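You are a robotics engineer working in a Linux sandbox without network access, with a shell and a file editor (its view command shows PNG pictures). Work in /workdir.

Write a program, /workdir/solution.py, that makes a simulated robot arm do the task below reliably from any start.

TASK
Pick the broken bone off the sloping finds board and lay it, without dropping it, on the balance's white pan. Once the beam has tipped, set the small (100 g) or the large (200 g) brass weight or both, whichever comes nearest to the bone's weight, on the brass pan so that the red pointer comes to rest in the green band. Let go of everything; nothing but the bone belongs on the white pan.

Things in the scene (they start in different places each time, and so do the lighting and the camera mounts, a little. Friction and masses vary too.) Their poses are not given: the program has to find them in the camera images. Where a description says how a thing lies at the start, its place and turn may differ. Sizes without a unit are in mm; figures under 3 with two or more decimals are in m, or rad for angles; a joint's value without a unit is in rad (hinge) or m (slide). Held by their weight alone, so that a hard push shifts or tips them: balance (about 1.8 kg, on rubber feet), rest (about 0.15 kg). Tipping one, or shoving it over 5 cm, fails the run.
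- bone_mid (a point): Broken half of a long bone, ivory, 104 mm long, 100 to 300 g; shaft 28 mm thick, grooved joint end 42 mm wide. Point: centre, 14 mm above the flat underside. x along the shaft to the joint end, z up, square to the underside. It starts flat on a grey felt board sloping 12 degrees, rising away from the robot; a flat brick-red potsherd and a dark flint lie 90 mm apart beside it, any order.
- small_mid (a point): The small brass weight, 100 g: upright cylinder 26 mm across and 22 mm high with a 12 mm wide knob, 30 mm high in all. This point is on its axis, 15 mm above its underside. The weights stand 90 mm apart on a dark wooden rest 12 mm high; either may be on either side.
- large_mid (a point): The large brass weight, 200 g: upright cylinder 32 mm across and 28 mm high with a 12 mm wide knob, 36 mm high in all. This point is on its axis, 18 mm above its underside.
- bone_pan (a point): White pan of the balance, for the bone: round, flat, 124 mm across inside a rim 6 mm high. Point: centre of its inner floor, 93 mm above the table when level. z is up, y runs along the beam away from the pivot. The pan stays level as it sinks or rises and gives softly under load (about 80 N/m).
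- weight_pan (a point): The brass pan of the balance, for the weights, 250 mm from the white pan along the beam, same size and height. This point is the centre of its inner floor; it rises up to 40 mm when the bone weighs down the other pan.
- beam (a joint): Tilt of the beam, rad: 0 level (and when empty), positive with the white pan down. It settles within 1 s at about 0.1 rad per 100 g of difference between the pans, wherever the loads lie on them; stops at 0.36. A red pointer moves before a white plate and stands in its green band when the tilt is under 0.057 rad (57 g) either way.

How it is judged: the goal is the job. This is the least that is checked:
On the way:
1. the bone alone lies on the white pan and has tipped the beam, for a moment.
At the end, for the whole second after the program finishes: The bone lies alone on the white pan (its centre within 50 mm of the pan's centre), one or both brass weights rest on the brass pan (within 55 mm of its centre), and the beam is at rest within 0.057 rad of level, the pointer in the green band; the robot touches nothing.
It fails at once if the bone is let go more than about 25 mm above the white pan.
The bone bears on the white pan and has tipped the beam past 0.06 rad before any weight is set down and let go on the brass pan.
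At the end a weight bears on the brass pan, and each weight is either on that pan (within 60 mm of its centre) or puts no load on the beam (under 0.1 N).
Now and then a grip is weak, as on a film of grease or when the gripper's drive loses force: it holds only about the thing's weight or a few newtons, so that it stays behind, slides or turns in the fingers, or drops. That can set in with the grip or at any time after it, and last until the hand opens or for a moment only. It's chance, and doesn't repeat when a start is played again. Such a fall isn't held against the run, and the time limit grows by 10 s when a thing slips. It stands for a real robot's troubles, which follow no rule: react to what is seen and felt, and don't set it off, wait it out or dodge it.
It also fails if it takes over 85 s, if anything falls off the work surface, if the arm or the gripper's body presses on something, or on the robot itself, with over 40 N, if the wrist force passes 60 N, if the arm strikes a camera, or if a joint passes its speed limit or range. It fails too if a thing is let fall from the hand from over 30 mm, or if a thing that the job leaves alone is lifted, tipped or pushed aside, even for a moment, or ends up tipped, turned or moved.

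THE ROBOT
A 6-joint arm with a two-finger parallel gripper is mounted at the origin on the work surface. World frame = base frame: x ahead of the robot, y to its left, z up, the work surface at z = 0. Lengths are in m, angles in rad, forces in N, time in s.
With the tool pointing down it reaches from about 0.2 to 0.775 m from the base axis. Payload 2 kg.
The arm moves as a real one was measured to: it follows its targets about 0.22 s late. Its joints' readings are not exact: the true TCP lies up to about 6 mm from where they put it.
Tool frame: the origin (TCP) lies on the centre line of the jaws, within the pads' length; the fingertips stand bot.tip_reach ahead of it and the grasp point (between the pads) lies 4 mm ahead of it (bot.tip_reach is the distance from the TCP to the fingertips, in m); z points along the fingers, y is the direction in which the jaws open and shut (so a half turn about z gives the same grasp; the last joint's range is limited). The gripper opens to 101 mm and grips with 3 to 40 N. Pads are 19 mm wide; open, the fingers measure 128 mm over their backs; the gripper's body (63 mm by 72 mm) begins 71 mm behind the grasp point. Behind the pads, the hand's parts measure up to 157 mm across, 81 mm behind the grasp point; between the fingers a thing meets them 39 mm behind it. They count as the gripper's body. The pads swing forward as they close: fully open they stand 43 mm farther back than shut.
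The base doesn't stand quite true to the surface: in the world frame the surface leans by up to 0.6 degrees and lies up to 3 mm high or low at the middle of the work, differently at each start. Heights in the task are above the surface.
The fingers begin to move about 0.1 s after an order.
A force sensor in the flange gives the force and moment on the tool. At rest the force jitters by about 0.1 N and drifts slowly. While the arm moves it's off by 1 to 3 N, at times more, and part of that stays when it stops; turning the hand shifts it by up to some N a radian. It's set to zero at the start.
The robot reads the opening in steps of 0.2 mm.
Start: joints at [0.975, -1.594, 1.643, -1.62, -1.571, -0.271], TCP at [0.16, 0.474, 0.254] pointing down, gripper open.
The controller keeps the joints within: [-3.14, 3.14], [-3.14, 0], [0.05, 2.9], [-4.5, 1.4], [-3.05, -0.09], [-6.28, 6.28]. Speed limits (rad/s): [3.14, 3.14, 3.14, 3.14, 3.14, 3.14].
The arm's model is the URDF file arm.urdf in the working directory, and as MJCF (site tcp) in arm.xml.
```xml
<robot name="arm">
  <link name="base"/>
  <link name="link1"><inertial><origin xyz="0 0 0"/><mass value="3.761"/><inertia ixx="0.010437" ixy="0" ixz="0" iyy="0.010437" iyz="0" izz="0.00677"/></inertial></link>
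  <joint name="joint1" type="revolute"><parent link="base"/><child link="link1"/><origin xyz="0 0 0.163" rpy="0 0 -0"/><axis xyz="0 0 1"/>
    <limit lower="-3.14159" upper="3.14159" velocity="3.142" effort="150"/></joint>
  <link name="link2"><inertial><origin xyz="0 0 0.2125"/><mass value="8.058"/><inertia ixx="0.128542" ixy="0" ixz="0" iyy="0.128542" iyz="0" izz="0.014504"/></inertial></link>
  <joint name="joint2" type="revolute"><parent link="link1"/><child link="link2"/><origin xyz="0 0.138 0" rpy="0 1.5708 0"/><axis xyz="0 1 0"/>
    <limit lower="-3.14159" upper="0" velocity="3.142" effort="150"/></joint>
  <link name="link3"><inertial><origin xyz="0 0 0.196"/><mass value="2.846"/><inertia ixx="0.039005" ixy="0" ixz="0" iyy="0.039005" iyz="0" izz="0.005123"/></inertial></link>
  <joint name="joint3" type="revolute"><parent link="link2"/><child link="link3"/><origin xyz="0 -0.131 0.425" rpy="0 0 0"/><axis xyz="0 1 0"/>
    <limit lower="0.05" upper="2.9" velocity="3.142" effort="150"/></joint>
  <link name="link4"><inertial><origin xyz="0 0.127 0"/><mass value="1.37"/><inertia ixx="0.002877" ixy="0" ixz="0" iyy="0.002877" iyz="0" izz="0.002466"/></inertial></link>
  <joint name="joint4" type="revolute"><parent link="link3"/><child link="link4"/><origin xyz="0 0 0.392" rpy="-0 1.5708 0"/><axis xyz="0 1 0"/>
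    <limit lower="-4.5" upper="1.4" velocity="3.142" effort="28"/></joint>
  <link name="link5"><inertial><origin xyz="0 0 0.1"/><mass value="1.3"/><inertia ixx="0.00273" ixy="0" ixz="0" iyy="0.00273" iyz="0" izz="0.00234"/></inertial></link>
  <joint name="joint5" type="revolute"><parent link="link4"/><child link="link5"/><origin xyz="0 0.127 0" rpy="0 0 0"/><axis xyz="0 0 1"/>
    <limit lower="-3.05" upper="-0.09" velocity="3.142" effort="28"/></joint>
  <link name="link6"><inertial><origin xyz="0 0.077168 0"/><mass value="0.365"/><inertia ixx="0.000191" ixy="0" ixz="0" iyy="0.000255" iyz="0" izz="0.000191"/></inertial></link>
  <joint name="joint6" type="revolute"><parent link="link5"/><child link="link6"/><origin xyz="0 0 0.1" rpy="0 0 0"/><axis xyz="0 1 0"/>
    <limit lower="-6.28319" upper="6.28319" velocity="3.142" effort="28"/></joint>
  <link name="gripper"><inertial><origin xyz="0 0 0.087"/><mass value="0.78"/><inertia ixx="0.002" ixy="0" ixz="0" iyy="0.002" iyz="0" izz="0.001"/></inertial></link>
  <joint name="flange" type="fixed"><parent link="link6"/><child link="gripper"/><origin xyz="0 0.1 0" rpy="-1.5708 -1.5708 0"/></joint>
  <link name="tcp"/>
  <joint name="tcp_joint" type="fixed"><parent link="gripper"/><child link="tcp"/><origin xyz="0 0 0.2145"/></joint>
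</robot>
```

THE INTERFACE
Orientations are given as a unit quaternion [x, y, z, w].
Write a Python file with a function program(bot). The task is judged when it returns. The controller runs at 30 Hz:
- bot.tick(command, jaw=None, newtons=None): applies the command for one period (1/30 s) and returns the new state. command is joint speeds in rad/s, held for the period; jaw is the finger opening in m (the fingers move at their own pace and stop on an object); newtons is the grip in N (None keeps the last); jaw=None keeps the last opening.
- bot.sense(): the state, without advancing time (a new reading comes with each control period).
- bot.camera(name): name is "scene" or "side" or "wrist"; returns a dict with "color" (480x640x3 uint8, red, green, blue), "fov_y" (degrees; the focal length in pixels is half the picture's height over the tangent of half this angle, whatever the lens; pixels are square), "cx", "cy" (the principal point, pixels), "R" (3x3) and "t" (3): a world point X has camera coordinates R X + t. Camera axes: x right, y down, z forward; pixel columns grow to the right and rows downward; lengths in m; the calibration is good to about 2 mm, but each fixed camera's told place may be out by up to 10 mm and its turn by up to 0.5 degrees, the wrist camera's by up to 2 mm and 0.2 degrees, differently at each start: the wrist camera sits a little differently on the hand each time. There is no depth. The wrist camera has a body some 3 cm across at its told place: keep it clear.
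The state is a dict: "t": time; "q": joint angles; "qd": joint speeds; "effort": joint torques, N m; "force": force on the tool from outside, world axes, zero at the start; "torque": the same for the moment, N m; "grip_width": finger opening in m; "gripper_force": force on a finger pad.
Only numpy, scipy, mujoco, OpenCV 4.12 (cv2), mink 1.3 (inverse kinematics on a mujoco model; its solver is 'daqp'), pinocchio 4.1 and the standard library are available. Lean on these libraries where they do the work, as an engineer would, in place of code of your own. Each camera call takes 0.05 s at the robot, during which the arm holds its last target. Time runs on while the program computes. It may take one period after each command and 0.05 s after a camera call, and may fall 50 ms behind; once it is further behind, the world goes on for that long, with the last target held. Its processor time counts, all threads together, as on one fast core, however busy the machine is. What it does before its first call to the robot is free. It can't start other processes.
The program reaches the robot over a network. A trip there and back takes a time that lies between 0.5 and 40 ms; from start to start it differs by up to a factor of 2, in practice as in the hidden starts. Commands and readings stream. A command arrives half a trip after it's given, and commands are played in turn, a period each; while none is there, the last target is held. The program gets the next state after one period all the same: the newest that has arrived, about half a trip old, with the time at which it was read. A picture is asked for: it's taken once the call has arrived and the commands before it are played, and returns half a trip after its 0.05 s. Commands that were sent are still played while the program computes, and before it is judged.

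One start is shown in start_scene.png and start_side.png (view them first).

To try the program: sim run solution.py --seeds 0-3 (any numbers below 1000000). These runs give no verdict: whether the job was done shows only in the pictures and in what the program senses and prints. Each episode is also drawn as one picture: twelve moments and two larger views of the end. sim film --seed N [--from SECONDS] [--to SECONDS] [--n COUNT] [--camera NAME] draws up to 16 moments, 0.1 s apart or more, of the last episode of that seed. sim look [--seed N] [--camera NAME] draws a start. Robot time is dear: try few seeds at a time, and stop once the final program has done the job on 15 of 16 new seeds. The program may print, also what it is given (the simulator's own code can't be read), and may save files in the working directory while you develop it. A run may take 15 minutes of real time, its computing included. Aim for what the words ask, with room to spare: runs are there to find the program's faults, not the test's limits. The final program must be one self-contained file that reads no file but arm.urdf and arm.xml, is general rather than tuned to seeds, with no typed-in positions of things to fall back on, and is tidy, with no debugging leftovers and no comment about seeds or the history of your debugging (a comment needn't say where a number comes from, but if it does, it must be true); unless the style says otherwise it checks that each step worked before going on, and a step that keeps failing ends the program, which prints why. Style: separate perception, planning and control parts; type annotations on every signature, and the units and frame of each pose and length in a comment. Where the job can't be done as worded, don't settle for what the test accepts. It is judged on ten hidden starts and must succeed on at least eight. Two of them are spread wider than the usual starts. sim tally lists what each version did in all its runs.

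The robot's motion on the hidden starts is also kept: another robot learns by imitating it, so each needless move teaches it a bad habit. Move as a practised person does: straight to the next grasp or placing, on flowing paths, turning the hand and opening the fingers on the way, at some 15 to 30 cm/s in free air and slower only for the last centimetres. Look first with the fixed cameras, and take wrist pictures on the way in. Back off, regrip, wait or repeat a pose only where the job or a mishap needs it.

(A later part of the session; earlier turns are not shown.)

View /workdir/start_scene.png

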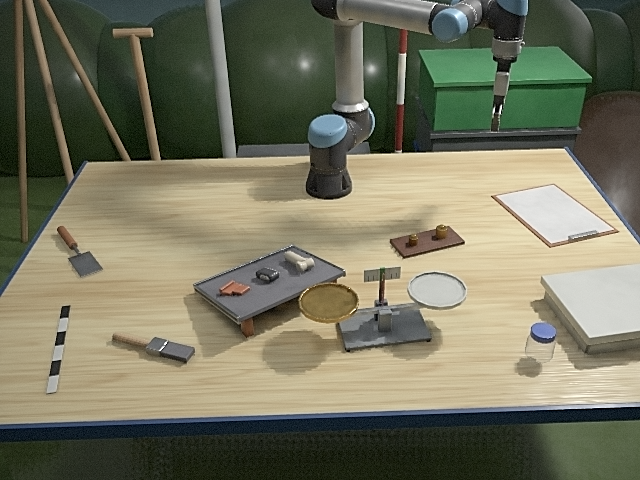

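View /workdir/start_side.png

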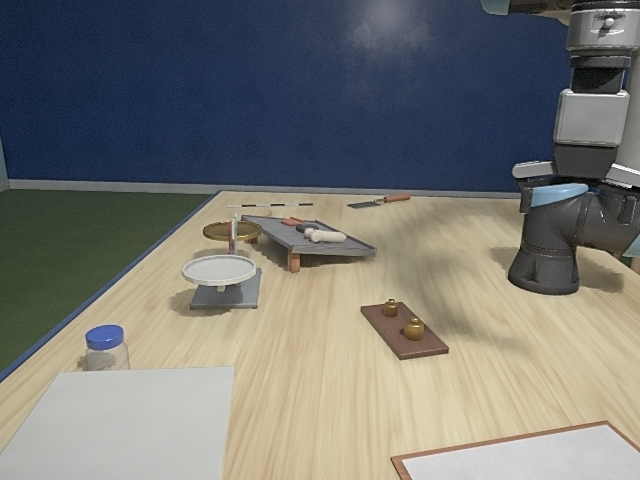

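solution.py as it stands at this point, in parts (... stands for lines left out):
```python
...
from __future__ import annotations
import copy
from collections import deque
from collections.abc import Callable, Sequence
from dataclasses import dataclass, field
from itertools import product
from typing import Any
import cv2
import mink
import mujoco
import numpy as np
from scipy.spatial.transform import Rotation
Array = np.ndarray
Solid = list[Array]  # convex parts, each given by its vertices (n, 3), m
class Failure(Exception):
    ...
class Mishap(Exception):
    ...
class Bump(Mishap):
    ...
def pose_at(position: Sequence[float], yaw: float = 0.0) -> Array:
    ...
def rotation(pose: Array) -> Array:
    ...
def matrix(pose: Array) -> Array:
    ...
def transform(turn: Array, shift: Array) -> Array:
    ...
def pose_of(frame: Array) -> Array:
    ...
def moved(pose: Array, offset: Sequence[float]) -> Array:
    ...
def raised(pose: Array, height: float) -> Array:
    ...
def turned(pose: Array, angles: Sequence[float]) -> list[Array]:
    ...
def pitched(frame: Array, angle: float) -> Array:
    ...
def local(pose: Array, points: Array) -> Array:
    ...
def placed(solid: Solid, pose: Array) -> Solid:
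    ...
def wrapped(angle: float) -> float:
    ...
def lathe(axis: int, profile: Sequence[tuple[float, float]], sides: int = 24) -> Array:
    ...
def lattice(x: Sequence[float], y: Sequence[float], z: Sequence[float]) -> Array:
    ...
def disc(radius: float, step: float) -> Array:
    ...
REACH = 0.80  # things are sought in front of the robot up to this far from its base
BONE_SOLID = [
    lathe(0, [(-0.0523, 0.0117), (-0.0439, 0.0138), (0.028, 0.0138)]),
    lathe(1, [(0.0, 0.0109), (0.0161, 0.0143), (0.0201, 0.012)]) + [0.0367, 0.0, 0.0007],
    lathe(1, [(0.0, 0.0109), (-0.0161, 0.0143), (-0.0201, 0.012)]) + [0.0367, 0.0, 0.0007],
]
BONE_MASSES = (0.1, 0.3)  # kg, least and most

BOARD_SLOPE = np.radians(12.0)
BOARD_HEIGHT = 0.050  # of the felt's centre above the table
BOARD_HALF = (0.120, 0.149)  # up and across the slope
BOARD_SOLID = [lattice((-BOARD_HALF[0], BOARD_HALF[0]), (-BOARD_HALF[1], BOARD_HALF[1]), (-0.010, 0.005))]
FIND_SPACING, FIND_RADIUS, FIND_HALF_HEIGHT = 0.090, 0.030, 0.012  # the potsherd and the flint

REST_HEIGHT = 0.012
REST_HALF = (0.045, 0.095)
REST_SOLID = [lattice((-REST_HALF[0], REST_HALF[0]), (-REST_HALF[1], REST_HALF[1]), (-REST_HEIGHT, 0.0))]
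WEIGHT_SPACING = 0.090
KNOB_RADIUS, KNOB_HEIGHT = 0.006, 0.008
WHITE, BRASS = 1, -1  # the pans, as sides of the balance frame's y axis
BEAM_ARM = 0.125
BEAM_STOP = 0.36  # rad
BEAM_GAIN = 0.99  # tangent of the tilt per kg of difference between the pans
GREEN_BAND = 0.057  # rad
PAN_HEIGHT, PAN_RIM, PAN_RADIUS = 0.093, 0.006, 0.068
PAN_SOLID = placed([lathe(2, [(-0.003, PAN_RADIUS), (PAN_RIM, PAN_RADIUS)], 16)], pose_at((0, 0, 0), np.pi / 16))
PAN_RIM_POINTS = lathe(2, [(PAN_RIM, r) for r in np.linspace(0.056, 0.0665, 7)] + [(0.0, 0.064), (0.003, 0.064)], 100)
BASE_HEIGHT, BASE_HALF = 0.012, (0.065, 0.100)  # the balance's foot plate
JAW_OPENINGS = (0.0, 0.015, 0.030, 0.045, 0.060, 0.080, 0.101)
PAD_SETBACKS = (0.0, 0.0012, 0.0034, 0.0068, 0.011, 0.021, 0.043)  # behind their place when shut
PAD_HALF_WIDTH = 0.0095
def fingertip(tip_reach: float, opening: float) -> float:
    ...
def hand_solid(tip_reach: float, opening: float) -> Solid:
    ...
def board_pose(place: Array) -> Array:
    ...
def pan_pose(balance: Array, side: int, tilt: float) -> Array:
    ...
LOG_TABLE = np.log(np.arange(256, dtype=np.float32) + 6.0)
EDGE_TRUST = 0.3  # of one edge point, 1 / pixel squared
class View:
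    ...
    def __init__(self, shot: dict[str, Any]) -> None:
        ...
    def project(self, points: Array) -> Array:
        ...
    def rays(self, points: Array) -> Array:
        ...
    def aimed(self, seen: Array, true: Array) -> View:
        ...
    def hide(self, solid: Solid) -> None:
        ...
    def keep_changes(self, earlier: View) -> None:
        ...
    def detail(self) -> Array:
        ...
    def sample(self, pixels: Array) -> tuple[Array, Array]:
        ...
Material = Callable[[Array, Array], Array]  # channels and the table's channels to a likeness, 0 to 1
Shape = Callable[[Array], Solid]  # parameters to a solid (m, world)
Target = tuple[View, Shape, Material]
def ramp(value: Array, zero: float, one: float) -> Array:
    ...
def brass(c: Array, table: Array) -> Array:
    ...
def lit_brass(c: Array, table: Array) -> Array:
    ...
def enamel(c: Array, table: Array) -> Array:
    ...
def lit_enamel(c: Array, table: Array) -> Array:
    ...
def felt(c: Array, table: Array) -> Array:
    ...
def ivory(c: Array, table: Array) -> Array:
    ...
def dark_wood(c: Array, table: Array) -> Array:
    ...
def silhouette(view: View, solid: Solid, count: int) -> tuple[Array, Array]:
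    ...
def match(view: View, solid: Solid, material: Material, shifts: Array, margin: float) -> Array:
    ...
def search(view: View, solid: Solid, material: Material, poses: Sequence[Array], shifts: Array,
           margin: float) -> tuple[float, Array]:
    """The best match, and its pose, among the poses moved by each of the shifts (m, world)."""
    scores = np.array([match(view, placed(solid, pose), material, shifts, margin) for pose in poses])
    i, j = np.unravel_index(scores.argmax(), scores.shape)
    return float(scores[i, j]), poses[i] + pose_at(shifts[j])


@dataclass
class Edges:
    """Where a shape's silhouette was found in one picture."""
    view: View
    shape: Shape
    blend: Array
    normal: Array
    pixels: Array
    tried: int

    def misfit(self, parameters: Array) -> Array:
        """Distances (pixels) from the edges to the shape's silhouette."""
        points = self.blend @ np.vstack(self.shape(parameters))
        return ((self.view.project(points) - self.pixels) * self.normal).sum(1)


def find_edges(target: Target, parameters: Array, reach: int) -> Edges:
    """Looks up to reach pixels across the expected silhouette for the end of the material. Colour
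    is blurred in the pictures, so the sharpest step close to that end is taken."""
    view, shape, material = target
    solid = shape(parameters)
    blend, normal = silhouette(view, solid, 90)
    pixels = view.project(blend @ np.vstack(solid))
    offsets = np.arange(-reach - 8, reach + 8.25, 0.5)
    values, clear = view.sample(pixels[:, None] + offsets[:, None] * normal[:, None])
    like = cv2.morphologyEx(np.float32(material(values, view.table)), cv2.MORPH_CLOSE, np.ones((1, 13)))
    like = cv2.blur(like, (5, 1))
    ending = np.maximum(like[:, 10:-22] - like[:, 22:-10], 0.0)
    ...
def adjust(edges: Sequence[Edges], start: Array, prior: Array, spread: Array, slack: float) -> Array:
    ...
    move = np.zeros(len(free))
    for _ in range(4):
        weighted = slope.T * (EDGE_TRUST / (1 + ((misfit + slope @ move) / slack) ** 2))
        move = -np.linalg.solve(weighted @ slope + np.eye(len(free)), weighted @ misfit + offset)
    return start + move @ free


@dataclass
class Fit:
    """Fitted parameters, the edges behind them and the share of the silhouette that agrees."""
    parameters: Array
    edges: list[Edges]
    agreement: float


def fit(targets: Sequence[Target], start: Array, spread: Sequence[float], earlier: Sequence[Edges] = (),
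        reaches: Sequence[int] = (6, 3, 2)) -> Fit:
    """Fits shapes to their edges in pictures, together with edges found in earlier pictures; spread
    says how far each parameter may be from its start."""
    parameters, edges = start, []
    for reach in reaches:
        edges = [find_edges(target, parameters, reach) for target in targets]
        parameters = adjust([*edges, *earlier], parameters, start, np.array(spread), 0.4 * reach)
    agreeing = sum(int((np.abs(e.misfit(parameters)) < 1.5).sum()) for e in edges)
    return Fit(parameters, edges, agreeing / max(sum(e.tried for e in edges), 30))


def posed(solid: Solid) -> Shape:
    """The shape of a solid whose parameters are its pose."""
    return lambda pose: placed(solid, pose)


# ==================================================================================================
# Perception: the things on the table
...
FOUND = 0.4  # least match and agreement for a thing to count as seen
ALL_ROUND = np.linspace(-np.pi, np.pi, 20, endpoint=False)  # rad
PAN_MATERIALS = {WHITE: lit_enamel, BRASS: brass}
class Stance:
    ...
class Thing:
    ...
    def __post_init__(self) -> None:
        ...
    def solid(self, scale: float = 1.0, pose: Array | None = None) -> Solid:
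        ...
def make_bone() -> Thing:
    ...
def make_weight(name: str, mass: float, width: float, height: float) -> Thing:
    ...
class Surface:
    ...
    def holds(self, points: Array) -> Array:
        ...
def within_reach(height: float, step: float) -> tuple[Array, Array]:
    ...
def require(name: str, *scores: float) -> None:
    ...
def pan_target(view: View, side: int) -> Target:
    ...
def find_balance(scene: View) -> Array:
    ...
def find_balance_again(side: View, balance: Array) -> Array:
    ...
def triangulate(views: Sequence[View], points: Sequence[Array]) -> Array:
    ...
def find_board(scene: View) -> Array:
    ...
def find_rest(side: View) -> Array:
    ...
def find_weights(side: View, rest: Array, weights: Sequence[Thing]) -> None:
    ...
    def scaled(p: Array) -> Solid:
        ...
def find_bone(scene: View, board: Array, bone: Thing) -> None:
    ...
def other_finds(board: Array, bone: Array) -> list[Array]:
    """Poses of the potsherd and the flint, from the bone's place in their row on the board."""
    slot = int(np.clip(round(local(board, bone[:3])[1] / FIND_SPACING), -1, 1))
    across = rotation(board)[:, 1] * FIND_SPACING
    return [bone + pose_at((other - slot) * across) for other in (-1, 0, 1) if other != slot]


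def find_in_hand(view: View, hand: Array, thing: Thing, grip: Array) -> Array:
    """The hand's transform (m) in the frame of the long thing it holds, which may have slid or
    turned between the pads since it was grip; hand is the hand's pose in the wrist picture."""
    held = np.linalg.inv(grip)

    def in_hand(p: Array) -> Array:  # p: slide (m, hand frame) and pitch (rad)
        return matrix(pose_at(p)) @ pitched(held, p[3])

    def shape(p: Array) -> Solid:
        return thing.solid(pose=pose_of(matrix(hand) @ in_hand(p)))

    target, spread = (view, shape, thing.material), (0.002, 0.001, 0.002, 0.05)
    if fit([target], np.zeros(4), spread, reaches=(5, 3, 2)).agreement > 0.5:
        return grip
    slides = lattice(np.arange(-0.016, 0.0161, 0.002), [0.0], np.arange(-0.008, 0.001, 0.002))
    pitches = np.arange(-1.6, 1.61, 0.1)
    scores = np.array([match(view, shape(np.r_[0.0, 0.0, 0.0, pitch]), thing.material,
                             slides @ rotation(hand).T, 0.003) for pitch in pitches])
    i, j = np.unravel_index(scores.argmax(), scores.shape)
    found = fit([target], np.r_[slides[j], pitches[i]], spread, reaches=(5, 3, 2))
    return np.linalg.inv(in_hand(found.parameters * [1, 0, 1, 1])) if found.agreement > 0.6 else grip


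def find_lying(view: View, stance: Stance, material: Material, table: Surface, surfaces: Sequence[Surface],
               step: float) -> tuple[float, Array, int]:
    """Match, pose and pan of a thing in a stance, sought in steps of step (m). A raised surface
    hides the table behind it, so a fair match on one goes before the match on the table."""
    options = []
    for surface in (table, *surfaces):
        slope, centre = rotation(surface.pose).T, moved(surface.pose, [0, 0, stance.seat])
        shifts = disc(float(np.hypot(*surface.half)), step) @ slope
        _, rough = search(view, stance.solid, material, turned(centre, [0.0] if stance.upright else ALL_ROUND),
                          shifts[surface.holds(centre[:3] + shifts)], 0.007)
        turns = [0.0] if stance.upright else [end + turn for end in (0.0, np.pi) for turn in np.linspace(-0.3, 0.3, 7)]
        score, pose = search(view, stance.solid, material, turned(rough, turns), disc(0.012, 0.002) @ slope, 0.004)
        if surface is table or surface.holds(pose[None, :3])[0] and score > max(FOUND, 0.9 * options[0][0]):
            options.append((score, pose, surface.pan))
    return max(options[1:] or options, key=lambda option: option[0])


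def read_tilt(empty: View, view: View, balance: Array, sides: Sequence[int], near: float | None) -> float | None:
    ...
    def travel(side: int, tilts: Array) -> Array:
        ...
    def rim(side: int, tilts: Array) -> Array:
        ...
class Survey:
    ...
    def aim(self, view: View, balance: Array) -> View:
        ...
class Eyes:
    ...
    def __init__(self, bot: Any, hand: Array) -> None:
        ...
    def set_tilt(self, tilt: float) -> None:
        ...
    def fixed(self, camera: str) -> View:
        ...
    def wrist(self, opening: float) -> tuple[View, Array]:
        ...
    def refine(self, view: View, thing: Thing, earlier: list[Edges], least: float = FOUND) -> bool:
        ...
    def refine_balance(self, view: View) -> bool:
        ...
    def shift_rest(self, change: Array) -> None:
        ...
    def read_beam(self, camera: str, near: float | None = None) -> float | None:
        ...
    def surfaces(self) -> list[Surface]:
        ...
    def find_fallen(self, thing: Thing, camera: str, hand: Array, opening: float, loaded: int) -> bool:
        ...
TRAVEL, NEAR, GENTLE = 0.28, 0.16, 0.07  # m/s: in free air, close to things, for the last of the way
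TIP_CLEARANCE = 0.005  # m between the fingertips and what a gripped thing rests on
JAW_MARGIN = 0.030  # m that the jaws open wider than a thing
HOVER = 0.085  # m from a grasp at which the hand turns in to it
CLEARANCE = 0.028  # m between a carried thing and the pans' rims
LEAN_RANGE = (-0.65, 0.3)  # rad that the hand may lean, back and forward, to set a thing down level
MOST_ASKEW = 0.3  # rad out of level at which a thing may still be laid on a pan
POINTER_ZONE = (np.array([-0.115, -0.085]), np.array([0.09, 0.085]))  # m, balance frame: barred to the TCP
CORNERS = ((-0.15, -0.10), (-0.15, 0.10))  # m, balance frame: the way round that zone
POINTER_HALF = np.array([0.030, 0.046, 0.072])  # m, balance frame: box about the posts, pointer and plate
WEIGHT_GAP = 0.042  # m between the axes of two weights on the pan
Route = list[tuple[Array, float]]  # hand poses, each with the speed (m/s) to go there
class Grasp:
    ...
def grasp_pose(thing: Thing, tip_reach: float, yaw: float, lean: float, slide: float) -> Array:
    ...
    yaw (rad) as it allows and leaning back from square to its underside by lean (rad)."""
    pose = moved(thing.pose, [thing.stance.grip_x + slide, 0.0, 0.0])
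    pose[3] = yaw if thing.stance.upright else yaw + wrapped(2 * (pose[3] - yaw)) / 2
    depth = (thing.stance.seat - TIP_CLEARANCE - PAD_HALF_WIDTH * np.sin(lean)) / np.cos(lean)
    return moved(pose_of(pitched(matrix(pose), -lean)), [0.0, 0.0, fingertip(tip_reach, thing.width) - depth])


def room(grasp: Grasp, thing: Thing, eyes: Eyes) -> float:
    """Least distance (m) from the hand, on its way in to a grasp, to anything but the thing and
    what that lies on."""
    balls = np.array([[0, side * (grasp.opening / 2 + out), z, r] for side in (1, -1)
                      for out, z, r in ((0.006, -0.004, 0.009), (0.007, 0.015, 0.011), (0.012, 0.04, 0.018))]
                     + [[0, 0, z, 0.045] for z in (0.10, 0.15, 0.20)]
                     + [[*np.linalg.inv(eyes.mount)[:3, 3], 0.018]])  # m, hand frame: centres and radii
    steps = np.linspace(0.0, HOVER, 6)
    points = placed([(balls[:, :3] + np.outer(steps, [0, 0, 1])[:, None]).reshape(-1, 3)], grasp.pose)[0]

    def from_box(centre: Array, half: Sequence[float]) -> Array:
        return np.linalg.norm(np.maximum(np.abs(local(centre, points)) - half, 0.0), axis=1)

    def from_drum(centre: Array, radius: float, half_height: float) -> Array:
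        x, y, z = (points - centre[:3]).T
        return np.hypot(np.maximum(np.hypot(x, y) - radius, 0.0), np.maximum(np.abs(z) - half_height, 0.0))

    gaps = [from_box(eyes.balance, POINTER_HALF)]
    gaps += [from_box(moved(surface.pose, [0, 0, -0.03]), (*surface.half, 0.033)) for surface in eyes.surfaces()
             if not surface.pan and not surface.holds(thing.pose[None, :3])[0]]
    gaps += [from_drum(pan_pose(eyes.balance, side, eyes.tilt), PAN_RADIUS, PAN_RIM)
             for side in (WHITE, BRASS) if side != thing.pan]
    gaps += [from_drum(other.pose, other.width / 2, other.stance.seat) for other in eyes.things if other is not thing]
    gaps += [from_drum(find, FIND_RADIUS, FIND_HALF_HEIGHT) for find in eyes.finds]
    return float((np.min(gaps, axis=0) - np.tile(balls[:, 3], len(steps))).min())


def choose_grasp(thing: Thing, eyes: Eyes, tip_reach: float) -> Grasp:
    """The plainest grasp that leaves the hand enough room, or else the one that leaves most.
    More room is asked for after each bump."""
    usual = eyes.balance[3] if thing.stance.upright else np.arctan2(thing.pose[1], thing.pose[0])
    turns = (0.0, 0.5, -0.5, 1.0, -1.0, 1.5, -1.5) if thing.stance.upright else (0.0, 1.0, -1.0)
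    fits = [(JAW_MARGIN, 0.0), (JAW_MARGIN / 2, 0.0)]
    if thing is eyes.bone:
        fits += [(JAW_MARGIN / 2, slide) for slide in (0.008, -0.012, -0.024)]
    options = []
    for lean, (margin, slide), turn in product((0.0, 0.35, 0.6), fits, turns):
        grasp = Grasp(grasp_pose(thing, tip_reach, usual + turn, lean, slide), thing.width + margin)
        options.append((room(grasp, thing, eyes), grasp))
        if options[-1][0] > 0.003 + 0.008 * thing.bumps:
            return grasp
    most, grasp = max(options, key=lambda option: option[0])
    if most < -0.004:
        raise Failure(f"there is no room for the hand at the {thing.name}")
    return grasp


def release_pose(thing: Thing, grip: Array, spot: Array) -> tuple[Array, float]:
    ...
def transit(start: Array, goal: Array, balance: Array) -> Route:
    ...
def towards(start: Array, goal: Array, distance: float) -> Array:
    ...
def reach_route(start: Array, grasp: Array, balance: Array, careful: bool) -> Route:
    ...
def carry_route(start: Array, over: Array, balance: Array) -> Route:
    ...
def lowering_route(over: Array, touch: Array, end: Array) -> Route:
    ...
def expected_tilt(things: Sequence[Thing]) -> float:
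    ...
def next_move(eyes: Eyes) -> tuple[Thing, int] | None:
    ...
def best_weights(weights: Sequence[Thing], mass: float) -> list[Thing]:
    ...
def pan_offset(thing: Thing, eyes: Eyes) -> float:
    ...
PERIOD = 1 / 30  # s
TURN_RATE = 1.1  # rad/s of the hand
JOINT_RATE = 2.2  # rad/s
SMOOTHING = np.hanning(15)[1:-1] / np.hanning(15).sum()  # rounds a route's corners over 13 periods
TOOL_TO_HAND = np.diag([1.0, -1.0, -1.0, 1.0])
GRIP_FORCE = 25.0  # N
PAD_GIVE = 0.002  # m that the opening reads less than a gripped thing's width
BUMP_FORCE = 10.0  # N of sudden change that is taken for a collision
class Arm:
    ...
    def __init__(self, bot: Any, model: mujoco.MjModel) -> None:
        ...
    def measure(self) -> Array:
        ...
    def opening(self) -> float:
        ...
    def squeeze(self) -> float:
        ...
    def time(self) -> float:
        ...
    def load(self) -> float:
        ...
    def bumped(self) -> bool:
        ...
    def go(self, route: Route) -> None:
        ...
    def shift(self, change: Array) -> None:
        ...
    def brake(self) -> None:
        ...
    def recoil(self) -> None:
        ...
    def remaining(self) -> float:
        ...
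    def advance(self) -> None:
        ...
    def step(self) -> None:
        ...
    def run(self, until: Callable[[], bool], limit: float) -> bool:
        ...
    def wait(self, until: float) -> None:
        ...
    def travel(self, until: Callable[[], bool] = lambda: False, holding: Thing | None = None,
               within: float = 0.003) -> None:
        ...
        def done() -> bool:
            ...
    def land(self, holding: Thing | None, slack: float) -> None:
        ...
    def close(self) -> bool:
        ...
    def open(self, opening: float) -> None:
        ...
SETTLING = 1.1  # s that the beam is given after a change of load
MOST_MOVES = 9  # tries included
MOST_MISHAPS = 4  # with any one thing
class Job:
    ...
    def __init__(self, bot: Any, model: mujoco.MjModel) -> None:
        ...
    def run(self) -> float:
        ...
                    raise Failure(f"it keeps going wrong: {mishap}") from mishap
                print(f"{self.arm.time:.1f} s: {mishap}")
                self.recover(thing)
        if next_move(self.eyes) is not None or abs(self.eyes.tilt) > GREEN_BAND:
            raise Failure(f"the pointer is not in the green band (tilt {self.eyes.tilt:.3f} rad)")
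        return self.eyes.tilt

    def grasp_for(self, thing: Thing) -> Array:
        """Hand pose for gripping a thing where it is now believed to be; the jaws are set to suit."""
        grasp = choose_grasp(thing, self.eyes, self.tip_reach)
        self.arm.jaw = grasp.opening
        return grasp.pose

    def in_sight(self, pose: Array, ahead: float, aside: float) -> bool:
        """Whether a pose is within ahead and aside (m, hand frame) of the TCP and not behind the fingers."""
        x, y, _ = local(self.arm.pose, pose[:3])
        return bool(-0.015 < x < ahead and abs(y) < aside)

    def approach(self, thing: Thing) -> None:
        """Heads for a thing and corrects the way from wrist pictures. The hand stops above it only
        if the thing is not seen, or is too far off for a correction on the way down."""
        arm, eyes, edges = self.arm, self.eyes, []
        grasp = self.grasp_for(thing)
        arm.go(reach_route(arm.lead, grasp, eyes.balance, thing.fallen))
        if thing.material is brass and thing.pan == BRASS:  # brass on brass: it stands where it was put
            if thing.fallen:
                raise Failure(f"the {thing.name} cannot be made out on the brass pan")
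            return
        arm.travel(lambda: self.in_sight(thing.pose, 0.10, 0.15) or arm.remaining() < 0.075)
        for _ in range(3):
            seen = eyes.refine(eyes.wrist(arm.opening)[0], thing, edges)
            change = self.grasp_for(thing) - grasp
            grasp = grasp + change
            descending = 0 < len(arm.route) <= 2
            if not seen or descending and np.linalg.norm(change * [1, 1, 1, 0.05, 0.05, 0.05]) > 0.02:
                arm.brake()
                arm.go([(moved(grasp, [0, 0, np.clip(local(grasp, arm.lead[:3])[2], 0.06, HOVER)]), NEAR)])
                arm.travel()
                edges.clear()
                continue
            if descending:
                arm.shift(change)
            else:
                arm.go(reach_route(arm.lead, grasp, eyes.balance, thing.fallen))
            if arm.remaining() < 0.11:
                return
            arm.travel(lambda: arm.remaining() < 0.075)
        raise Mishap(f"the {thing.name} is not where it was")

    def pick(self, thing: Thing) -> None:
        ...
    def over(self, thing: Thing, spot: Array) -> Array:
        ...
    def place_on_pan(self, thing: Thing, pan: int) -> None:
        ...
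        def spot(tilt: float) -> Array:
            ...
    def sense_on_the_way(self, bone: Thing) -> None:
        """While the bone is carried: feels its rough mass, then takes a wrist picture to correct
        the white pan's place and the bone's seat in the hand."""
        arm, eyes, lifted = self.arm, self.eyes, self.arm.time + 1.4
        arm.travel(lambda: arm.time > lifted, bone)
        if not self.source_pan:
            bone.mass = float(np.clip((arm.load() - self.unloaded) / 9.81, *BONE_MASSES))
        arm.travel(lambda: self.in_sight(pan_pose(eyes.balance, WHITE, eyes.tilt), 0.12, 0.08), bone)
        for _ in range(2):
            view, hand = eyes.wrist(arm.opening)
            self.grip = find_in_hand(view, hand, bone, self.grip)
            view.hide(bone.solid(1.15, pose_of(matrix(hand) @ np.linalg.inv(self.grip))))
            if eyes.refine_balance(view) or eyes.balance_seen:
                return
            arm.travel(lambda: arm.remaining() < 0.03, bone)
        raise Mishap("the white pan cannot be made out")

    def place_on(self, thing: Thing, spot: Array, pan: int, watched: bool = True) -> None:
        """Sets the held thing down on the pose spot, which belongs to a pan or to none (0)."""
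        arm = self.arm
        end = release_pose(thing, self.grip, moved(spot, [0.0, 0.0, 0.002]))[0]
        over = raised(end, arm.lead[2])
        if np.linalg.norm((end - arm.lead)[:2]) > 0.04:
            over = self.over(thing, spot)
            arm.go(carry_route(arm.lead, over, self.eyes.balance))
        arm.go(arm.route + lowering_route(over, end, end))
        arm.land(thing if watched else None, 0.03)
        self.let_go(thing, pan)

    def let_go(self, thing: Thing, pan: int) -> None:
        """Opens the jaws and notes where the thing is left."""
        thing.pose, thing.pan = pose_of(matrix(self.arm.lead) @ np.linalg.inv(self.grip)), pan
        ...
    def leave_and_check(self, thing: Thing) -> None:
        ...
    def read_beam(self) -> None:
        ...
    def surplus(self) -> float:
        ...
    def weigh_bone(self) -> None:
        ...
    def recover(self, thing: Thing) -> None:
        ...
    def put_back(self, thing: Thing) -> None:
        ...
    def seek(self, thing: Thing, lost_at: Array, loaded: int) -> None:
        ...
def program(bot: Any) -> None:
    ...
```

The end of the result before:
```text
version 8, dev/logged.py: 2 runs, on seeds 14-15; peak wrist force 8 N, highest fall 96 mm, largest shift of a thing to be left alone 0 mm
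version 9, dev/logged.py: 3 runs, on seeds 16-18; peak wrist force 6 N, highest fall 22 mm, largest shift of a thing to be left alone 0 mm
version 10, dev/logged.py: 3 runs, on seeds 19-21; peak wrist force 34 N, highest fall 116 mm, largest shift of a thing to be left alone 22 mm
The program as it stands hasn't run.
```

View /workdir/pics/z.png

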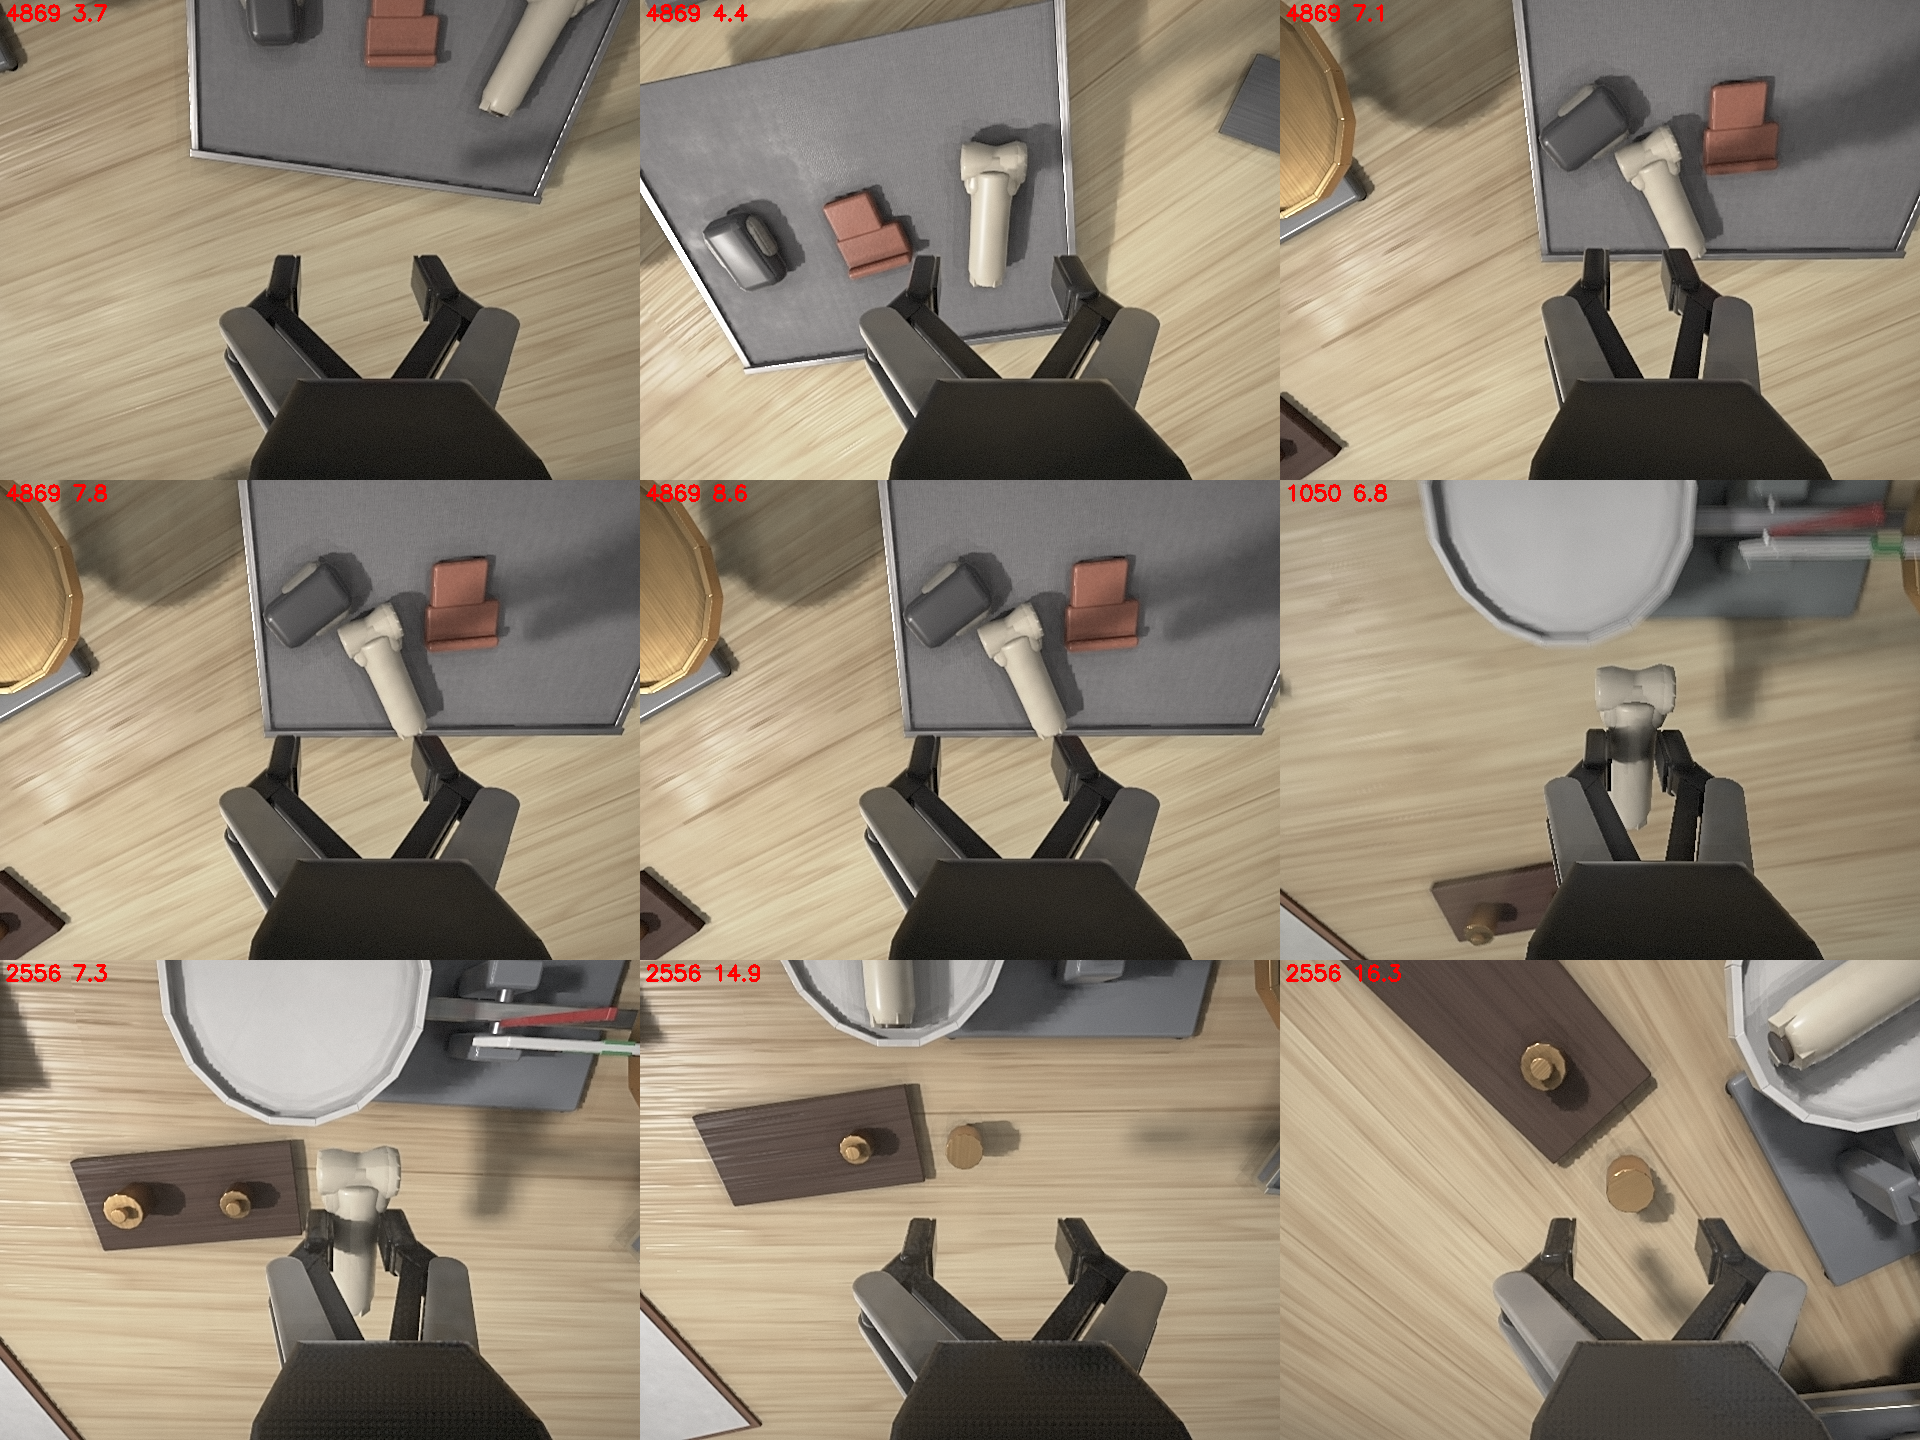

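```bash
cd /workdir && sim film --seed 19 --from 6.4 --to 9.4 --n 12 --camera side
```

```text
picture: /workdir/pics/part_0_19.png
```

View /workdir/pics/part_0_19.png

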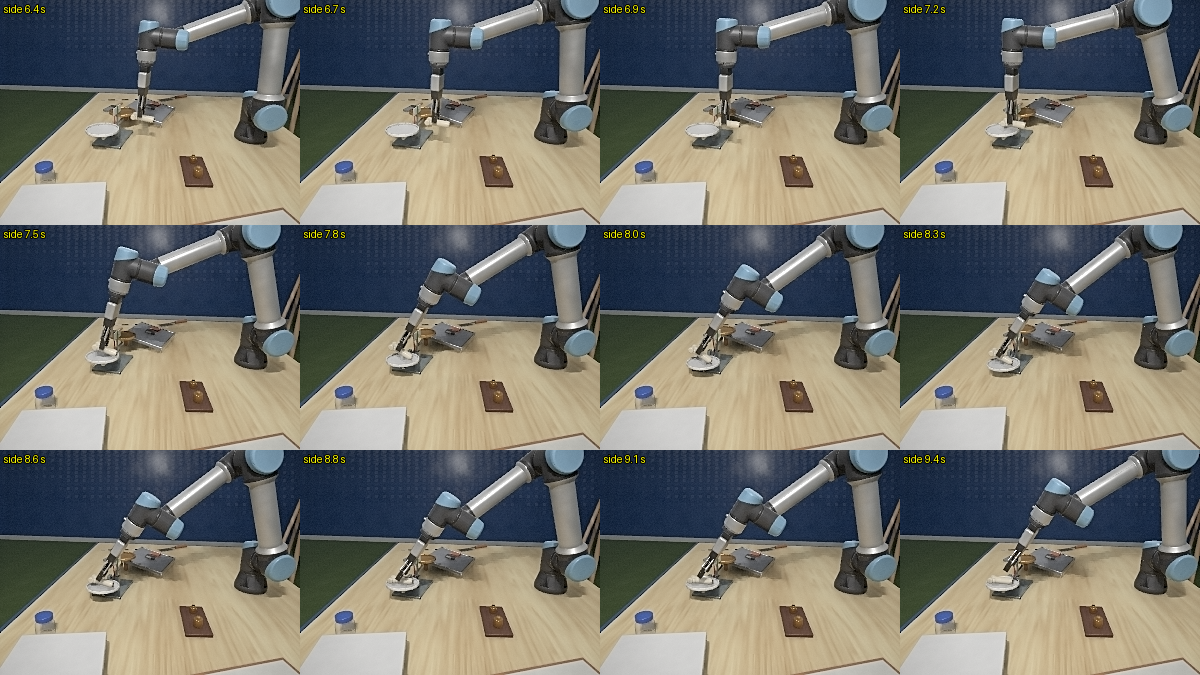

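```bash
cd /workdir && cat > dev/t11.py <<'E'
import sys,pickle,glob; sys.path.insert(0,'.')
from solution import *
import solution as S
d=pickle.load(open('data/run_1799216761050.pkl','rb'))
for f in d['fits']:
    if len(f[1])==4 and f[0]>3: print(f[0],np.round(f[1],4),round(f[2],2))
class B:
    tip_reach=None
ims=[]
for f in d['fits']:
    if len(f[1])==4 and f[0]>3:
        p=d['pics'][f[0]]; v=View(p); im=cv2.resize(p['color'][...,::-1],None,fx=4,fy=4,interpolation=cv2.INTER_CUBIC)
        for px,sol,_,cl in f[3]:
            for part in sol: cv2.polylines(im,[cv2.convexHull(((v.project(part)+.375)*4).astype(np.int32))],True,(255,0,0),1)
            for q in px: cv2.circle(im,tuple(((q+.375)*4).astype(int)),2,(0,0,255),-1)
        ims.append(im[600:1500,1100:1700])
cv2.imwrite('pics/z.png',np.hstack(ims))
for r in sorted(glob.glob('data/run_*.pkl')):
    d=pickle.load(open(r,'rb'))
    print(r,[(np.round(f[1],3).tolist(),round(f[2],2)) for f in d.get('fits',[]) if len(f[1])==4 and f[0]>3])
E
python dev/t11.py
```

View /workdir/pics/z.png

```text
5 [ 0.0005 -0.0001 -0.0002  0.0036] 0.33
5 [ 1.000e-04 -2.000e-04  1.000e-04  5.812e-01] 0.65
data/run_1799215274799.pkl []
data/run_1799215275179.pkl []
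data/run_1799215277123.pkl []
data/run_1799215912354.pkl [([-0.002, -0.001, 0.0, -0.013], 0.81)]
data/run_1799215913154.pkl [([-0.001, -0.0, -0.001, -0.03], 0.61)]
data/run_1799215923872.pkl [([-0.001, -0.0, 0.001, -0.025], 0.81)]
data/run_1799215932690.pkl [([-0.001, 0.0, -0.0, -0.012], 0.67)]
data/run_1799215941849.pkl [([-0.001, -0.001, 0.001, -0.025], 0.72), ([-0.001, -0.001, 0.001, -0.003], 0.78), ([-0.0, -0.001, 0.001, -0.032], 0.78), ([0.0, -0.001, 0.001, -0.013], 0.72), ([-0.0, -0.001, 0.0, -0.023], 0.69), ([-0.0, -0.001, 0.001, 0.006], 0.81)]
data/run_1799215952649.pkl [([-0.001, 0.0, 0.001, 0.003], 0.73), ([-0.001, 0.0, -0.0, 0.005], 0.64), ([-0.0, -0.0, 0.001, 0.006], 0.75), ([-0.0, -0.0, 0.0, -0.002], 0.73), ([-0.0, 0.0, 0.0, -0.011], 0.67), ([-0.0, -0.0, 0.0, 0.003], 0.72)]
data/run_1799216203706.pkl [([-0.001, 0.001, -0.001, -0.016], 0.52)]
data/run_1799216205915.pkl [([-0.0, -0.0, -0.001, -0.015], 0.48), ([-0.001, -0.001, -0.008, -0.12], 0.71)]
data/run_1799216211141.pkl [([-0.001, 0.001, -0.0, -0.012], 0.64)]
data/run_1799216293664.pkl []
data/run_1799216303496.pkl [([-0.001, 0.001, -0.0, -0.012], 0.74)]
data/run_1799216304450.pkl [([0.002, -0.001, 0.001, 0.036], 0.19), ([-0.003, -0.0, -0.009, 0.298], 0.16)]
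data/run_1799216304572.pkl [([0.001, -0.001, 0.002, 0.005], 0.75)]
data/run_1799216633438.pkl [([0.0, 0.0, 0.0, -0.022], 0.29), ([0.014, -0.001, -0.005, -1.007], 0.32)]
data/run_1799216634212.pkl [([-0.001, -0.0, 0.0, -0.012], 0.33), ([-0.004, 0.0, 0.0, -0.068], 0.63)]
data/run_1799216680654.pkl [([-0.001, -0.0, 0.0, -0.007], 0.94)]
data/run_1799216681916.pkl [([-0.001, -0.0, -0.001, -0.03], 0.73)]
data/run_1799216689424.pkl [([-0.001, -0.001, -0.001, -0.031], 0.81)]
data/run_1799216761050.pkl [([0.0, -0.0, -0.0, 0.004], 0.33), ([0.0, -0.0, 0.0, 0.581], 0.65)]
data/run_1799216762556.pkl [([-0.001, -0.0, 0.0, 0.02], 0.35), ([-0.003, -0.0, -0.009, -0.021], 0.59)]
data/run_1799216764869.pkl [([-0.001, -0.001, -0.0, -0.014], 0.56)]
```

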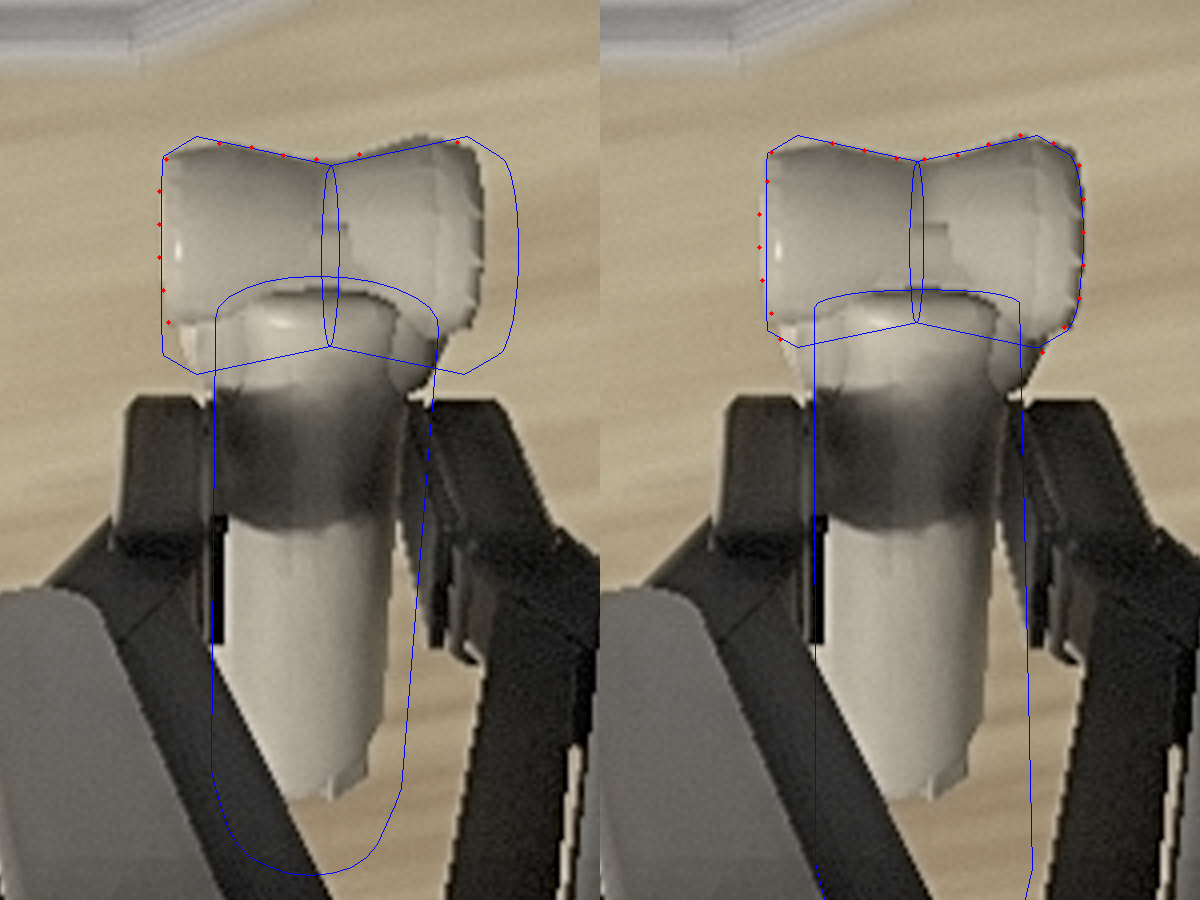

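```bash
cd /workdir && cp solution.py dev/sol_prev.py && python - <<'E'
s=open('solution.py').read()
def rep(a,b):
    global s
    assert s.count(a)==1,(s.count(a),a)
    s=s.replace(a,b)
rep("0.090, 0.030, 0.012  # the potsherd","0.090, 0.038, 0.012  # the potsherd")
a=s.index("def find_in_hand("); b=s.index("def find_lying(")
s=s[:a]+'''def lies_at(view: View, thing: Thing, pose: Array) -> bool:
    """Whether a picture shows a thing at a pose."""
    target = (view, posed(thing.stance.solid), thing.material)
    return fit([target], pose, (0.002, 0.002, 0.002, 0.01, 0.03, 0.03), reaches=(5, 3, 2)).agreement > FOUND


def find_in_hand(view: View, hand: Array, thing: Thing, grip: Array) -> Array:
    """The hand's transform (m) in the frame of the long thing it holds, which may have slid or
    turned between the pads since it was grip; hand is the hand's pose in a picture from the side."""
    held = np.linalg.inv(grip)

    def in_hand(p: Array) -> Array:  # p: slide (m, hand frame) and pitch (rad)
        return matrix(pose_at(p)) @ pitched(held, p[3])

    def shape(p: Array) -> Solid:
        return thing.solid(pose=pose_of(matrix(hand) @ in_hand(p)))

    slides = lattice(np.arange(-0.021, 0.022, 0.003), [0.0], np.arange(-0.018, 0.007, 0.003))
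    pitches = np.arange(-1.6, 1.61, 0.1)
    scores = np.array([match(view, shape(np.r_[0.0, 0.0, 0.0, pitch]), thing.material,
                             slides @ rotation(hand).T, 0.005) for pitch in pitches])
    i, j = np.unravel_index(scores.argmax(), scores.shape)
    found = fit([(view, shape, thing.material)], np.r_[slides[j], pitches[i]], (0.003, 0, 0.003, 0.1), reaches=(3, 2))
    return np.linalg.inv(in_hand(found.parameters)) if min(scores[i, j], found.agreement) > FOUND else grip


'''+s[b:]
a=s.index("        for _ in range(2):\n            view, hand = eyes.wrist"); b=s.index("    def place_on(self")
s=s[:a]+'''        for _ in range(2):
            view, hand = eyes.wrist(arm.opening)
            held = pose_of(matrix(hand) @ np.linalg.inv(self.grip))
            seated = lies_at(view, bone, held)
            view.hide(bone.solid(1.15, held))
            seen = eyes.refine_balance(view) or eyes.balance_seen
            if not seated:
                self.look_at_grip(bone)
            if seen:
                return
            arm.travel(lambda: arm.remaining() < 0.03, bone)
        raise Mishap("the white pan cannot be made out")

    def look_at_grip(self, bone: Thing) -> None:
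        """Pauses on the route for the side camera to show how the bone now lies in the fingers."""
        arm, route = self.arm, self.arm.route or [(self.arm.lead, NEAR)]
        arm.brake()
        arm.travel(holding=bone)
        view = self.eyes.fixed("side")
        view.hide(placed(hand_solid(self.tip_reach, arm.opening), arm.pose))
        self.grip = find_in_hand(view, arm.pose, bone, self.grip)
        arm.go(route)

'''+s[b:]
rep("""        the white pan's place and the bone's seat in the hand.""","""        the white pan's place and to check the bone's seat in the hand.""")

# grasp kept as a style
a=s.index("@dataclass\nclass Grasp:"); b=s.index("def room(")
s=s[:a]+'''@dataclass
class Grasp:
    """A way to grip a thing."""
    thing: Thing
    yaw: float  # rad, world: the hand keeps as near to it as the thing allows
    lean: float  # rad, back from square to the thing's underside
    slide: float  # m along the thing from where it balances
    opening: float  # m, of the jaws on the way in
    tip_reach: float  # m

    @property
    def pose(self) -> Array:
        """Hand pose for the place where the thing is now believed to be."""
        stance = self.thing.stance
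        pose = moved(self.thing.pose, [stance.grip_x + self.slide, 0.0, 0.0])
        pose[3] = self.yaw if stance.upright else self.yaw + wrapped(2 * (pose[3] - self.yaw)) / 2
        depth = (stance.seat - TIP_CLEARANCE - PAD_HALF_WIDTH * np.sin(self.lean)) / np.cos(self.lean)
        ahead = fingertip(self.tip_reach, self.thing.width)
        return moved(pose_of(pitched(matrix(pose), -self.lean)), [0.0, 0.0, ahead - depth])


'''+s[b:]
rep('''def room(grasp: Grasp, thing: Thing, eyes: Eyes) -> float:
    """Least distance (m) from the hand, on its way in to a grasp, to anything but the thing and
    what that lies on."""
''','''def room(grasp: Grasp, eyes: Eyes) -> float:
    """Least distance (m) from the hand, on its way in to a grasp, to anything but the thing and
    what that lies on."""
    thing = grasp.thing
''')
rep("""        grasp = Grasp(grasp_pose(thing, tip_reach, usual + turn, lean, slide), thing.width + margin)
        options.append((room(grasp, thing, eyes), grasp))""","""        grasp = Grasp(thing, usual + turn, lean, slide, thing.width + margin, tip_reach)
        options.append((room(grasp, eyes), grasp))""")
rep('''    def grasp_for(self, thing: Thing) -> Array:
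        """Hand pose for gripping a thing where it is now believed to be; the jaws are set to suit."""
        grasp = choose_grasp(thing, self.eyes, self.tip_reach)
        self.arm.jaw = grasp.opening
        return grasp.pose
''','''    def grasp_for(self, thing: Thing) -> Grasp:
        """Chooses how to grip a thing, and sets the jaws to suit."""
        grasp = choose_grasp(thing, self.eyes, self.tip_reach)
        self.arm.jaw = grasp.opening
        return grasp
''')
rep("""        arm.go(reach_route(arm.lead, grasp, eyes.balance, thing.fallen))
        if thing.material""","""        goal = grasp.pose
        arm.go(reach_route(arm.lead, goal, eyes.balance, thing.fallen))
        if thing.material""")
rep("""            change = self.grasp_for(thing) - grasp
            grasp = grasp + change
""","""            if np.linalg.norm((grasp.pose - goal)[:3]) > 0.006:
                grasp = self.grasp_for(thing)
            change, goal = grasp.pose - goal, grasp.pose
""")
rep("[(moved(grasp, [0, 0, np.clip(local(grasp, arm.lead[:3])[2], 0.06, HOVER)]), NEAR)]","[(moved(goal, [0, 0, np.clip(local(goal, arm.lead[:3])[2], 0.06, HOVER)]), NEAR)]")
rep("""                arm.go(reach_route(arm.lead, grasp, eyes""","""                arm.go(reach_route(arm.lead, goal, eyes""")
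open('solution.py','w').write(s)
E
cat > dev/t12.py <<'E'
import sys,pickle,glob; sys.path.insert(0,'.')
from solution import *
class B:
    def __init__(s,d): s.d=d; s.tip_reach=TR
    def camera(s,n): return next(p for p in s.d['pics'] if p['name']==n)
import re
TR=float(sys.argv[1])
model=mujoco.MjModel.from_xml_path('arm.xml')
for r in sorted(glob.glob('data/run_*.pkl'))[3:]:
    d=pickle.load(open(r,'rb')); b=B(d); b.sense=lambda:d['pics'][0]['s']
    arm=Arm(b,model); e=Eyes(b,arm.pose); e.set_tilt(.25)
    out=[]
    for t in e.things:
        g=choose_grasp(t,e,TR); out.append((round(g.lean,2),round(g.opening-t.width,3),round(g.yaw-e.balance[3],1),round(room(g,e),4)))
    # seat check
    ok=[]
    for f in d['fits']:
        if len(f[1])==4 and f[0]>3: ok.append(round(f[2],2))
    print(r[-8:],*out)
E
grep -rn "tip_reach *=" dev/t10.py dev/t9.py dev/t7.py | head -3
```

```text
dev/t10.py:5:    tip_reach=.019
dev/t9.py:5:    tip_reach=.019
dev/t7.py:12:    tip_reach=.019
```

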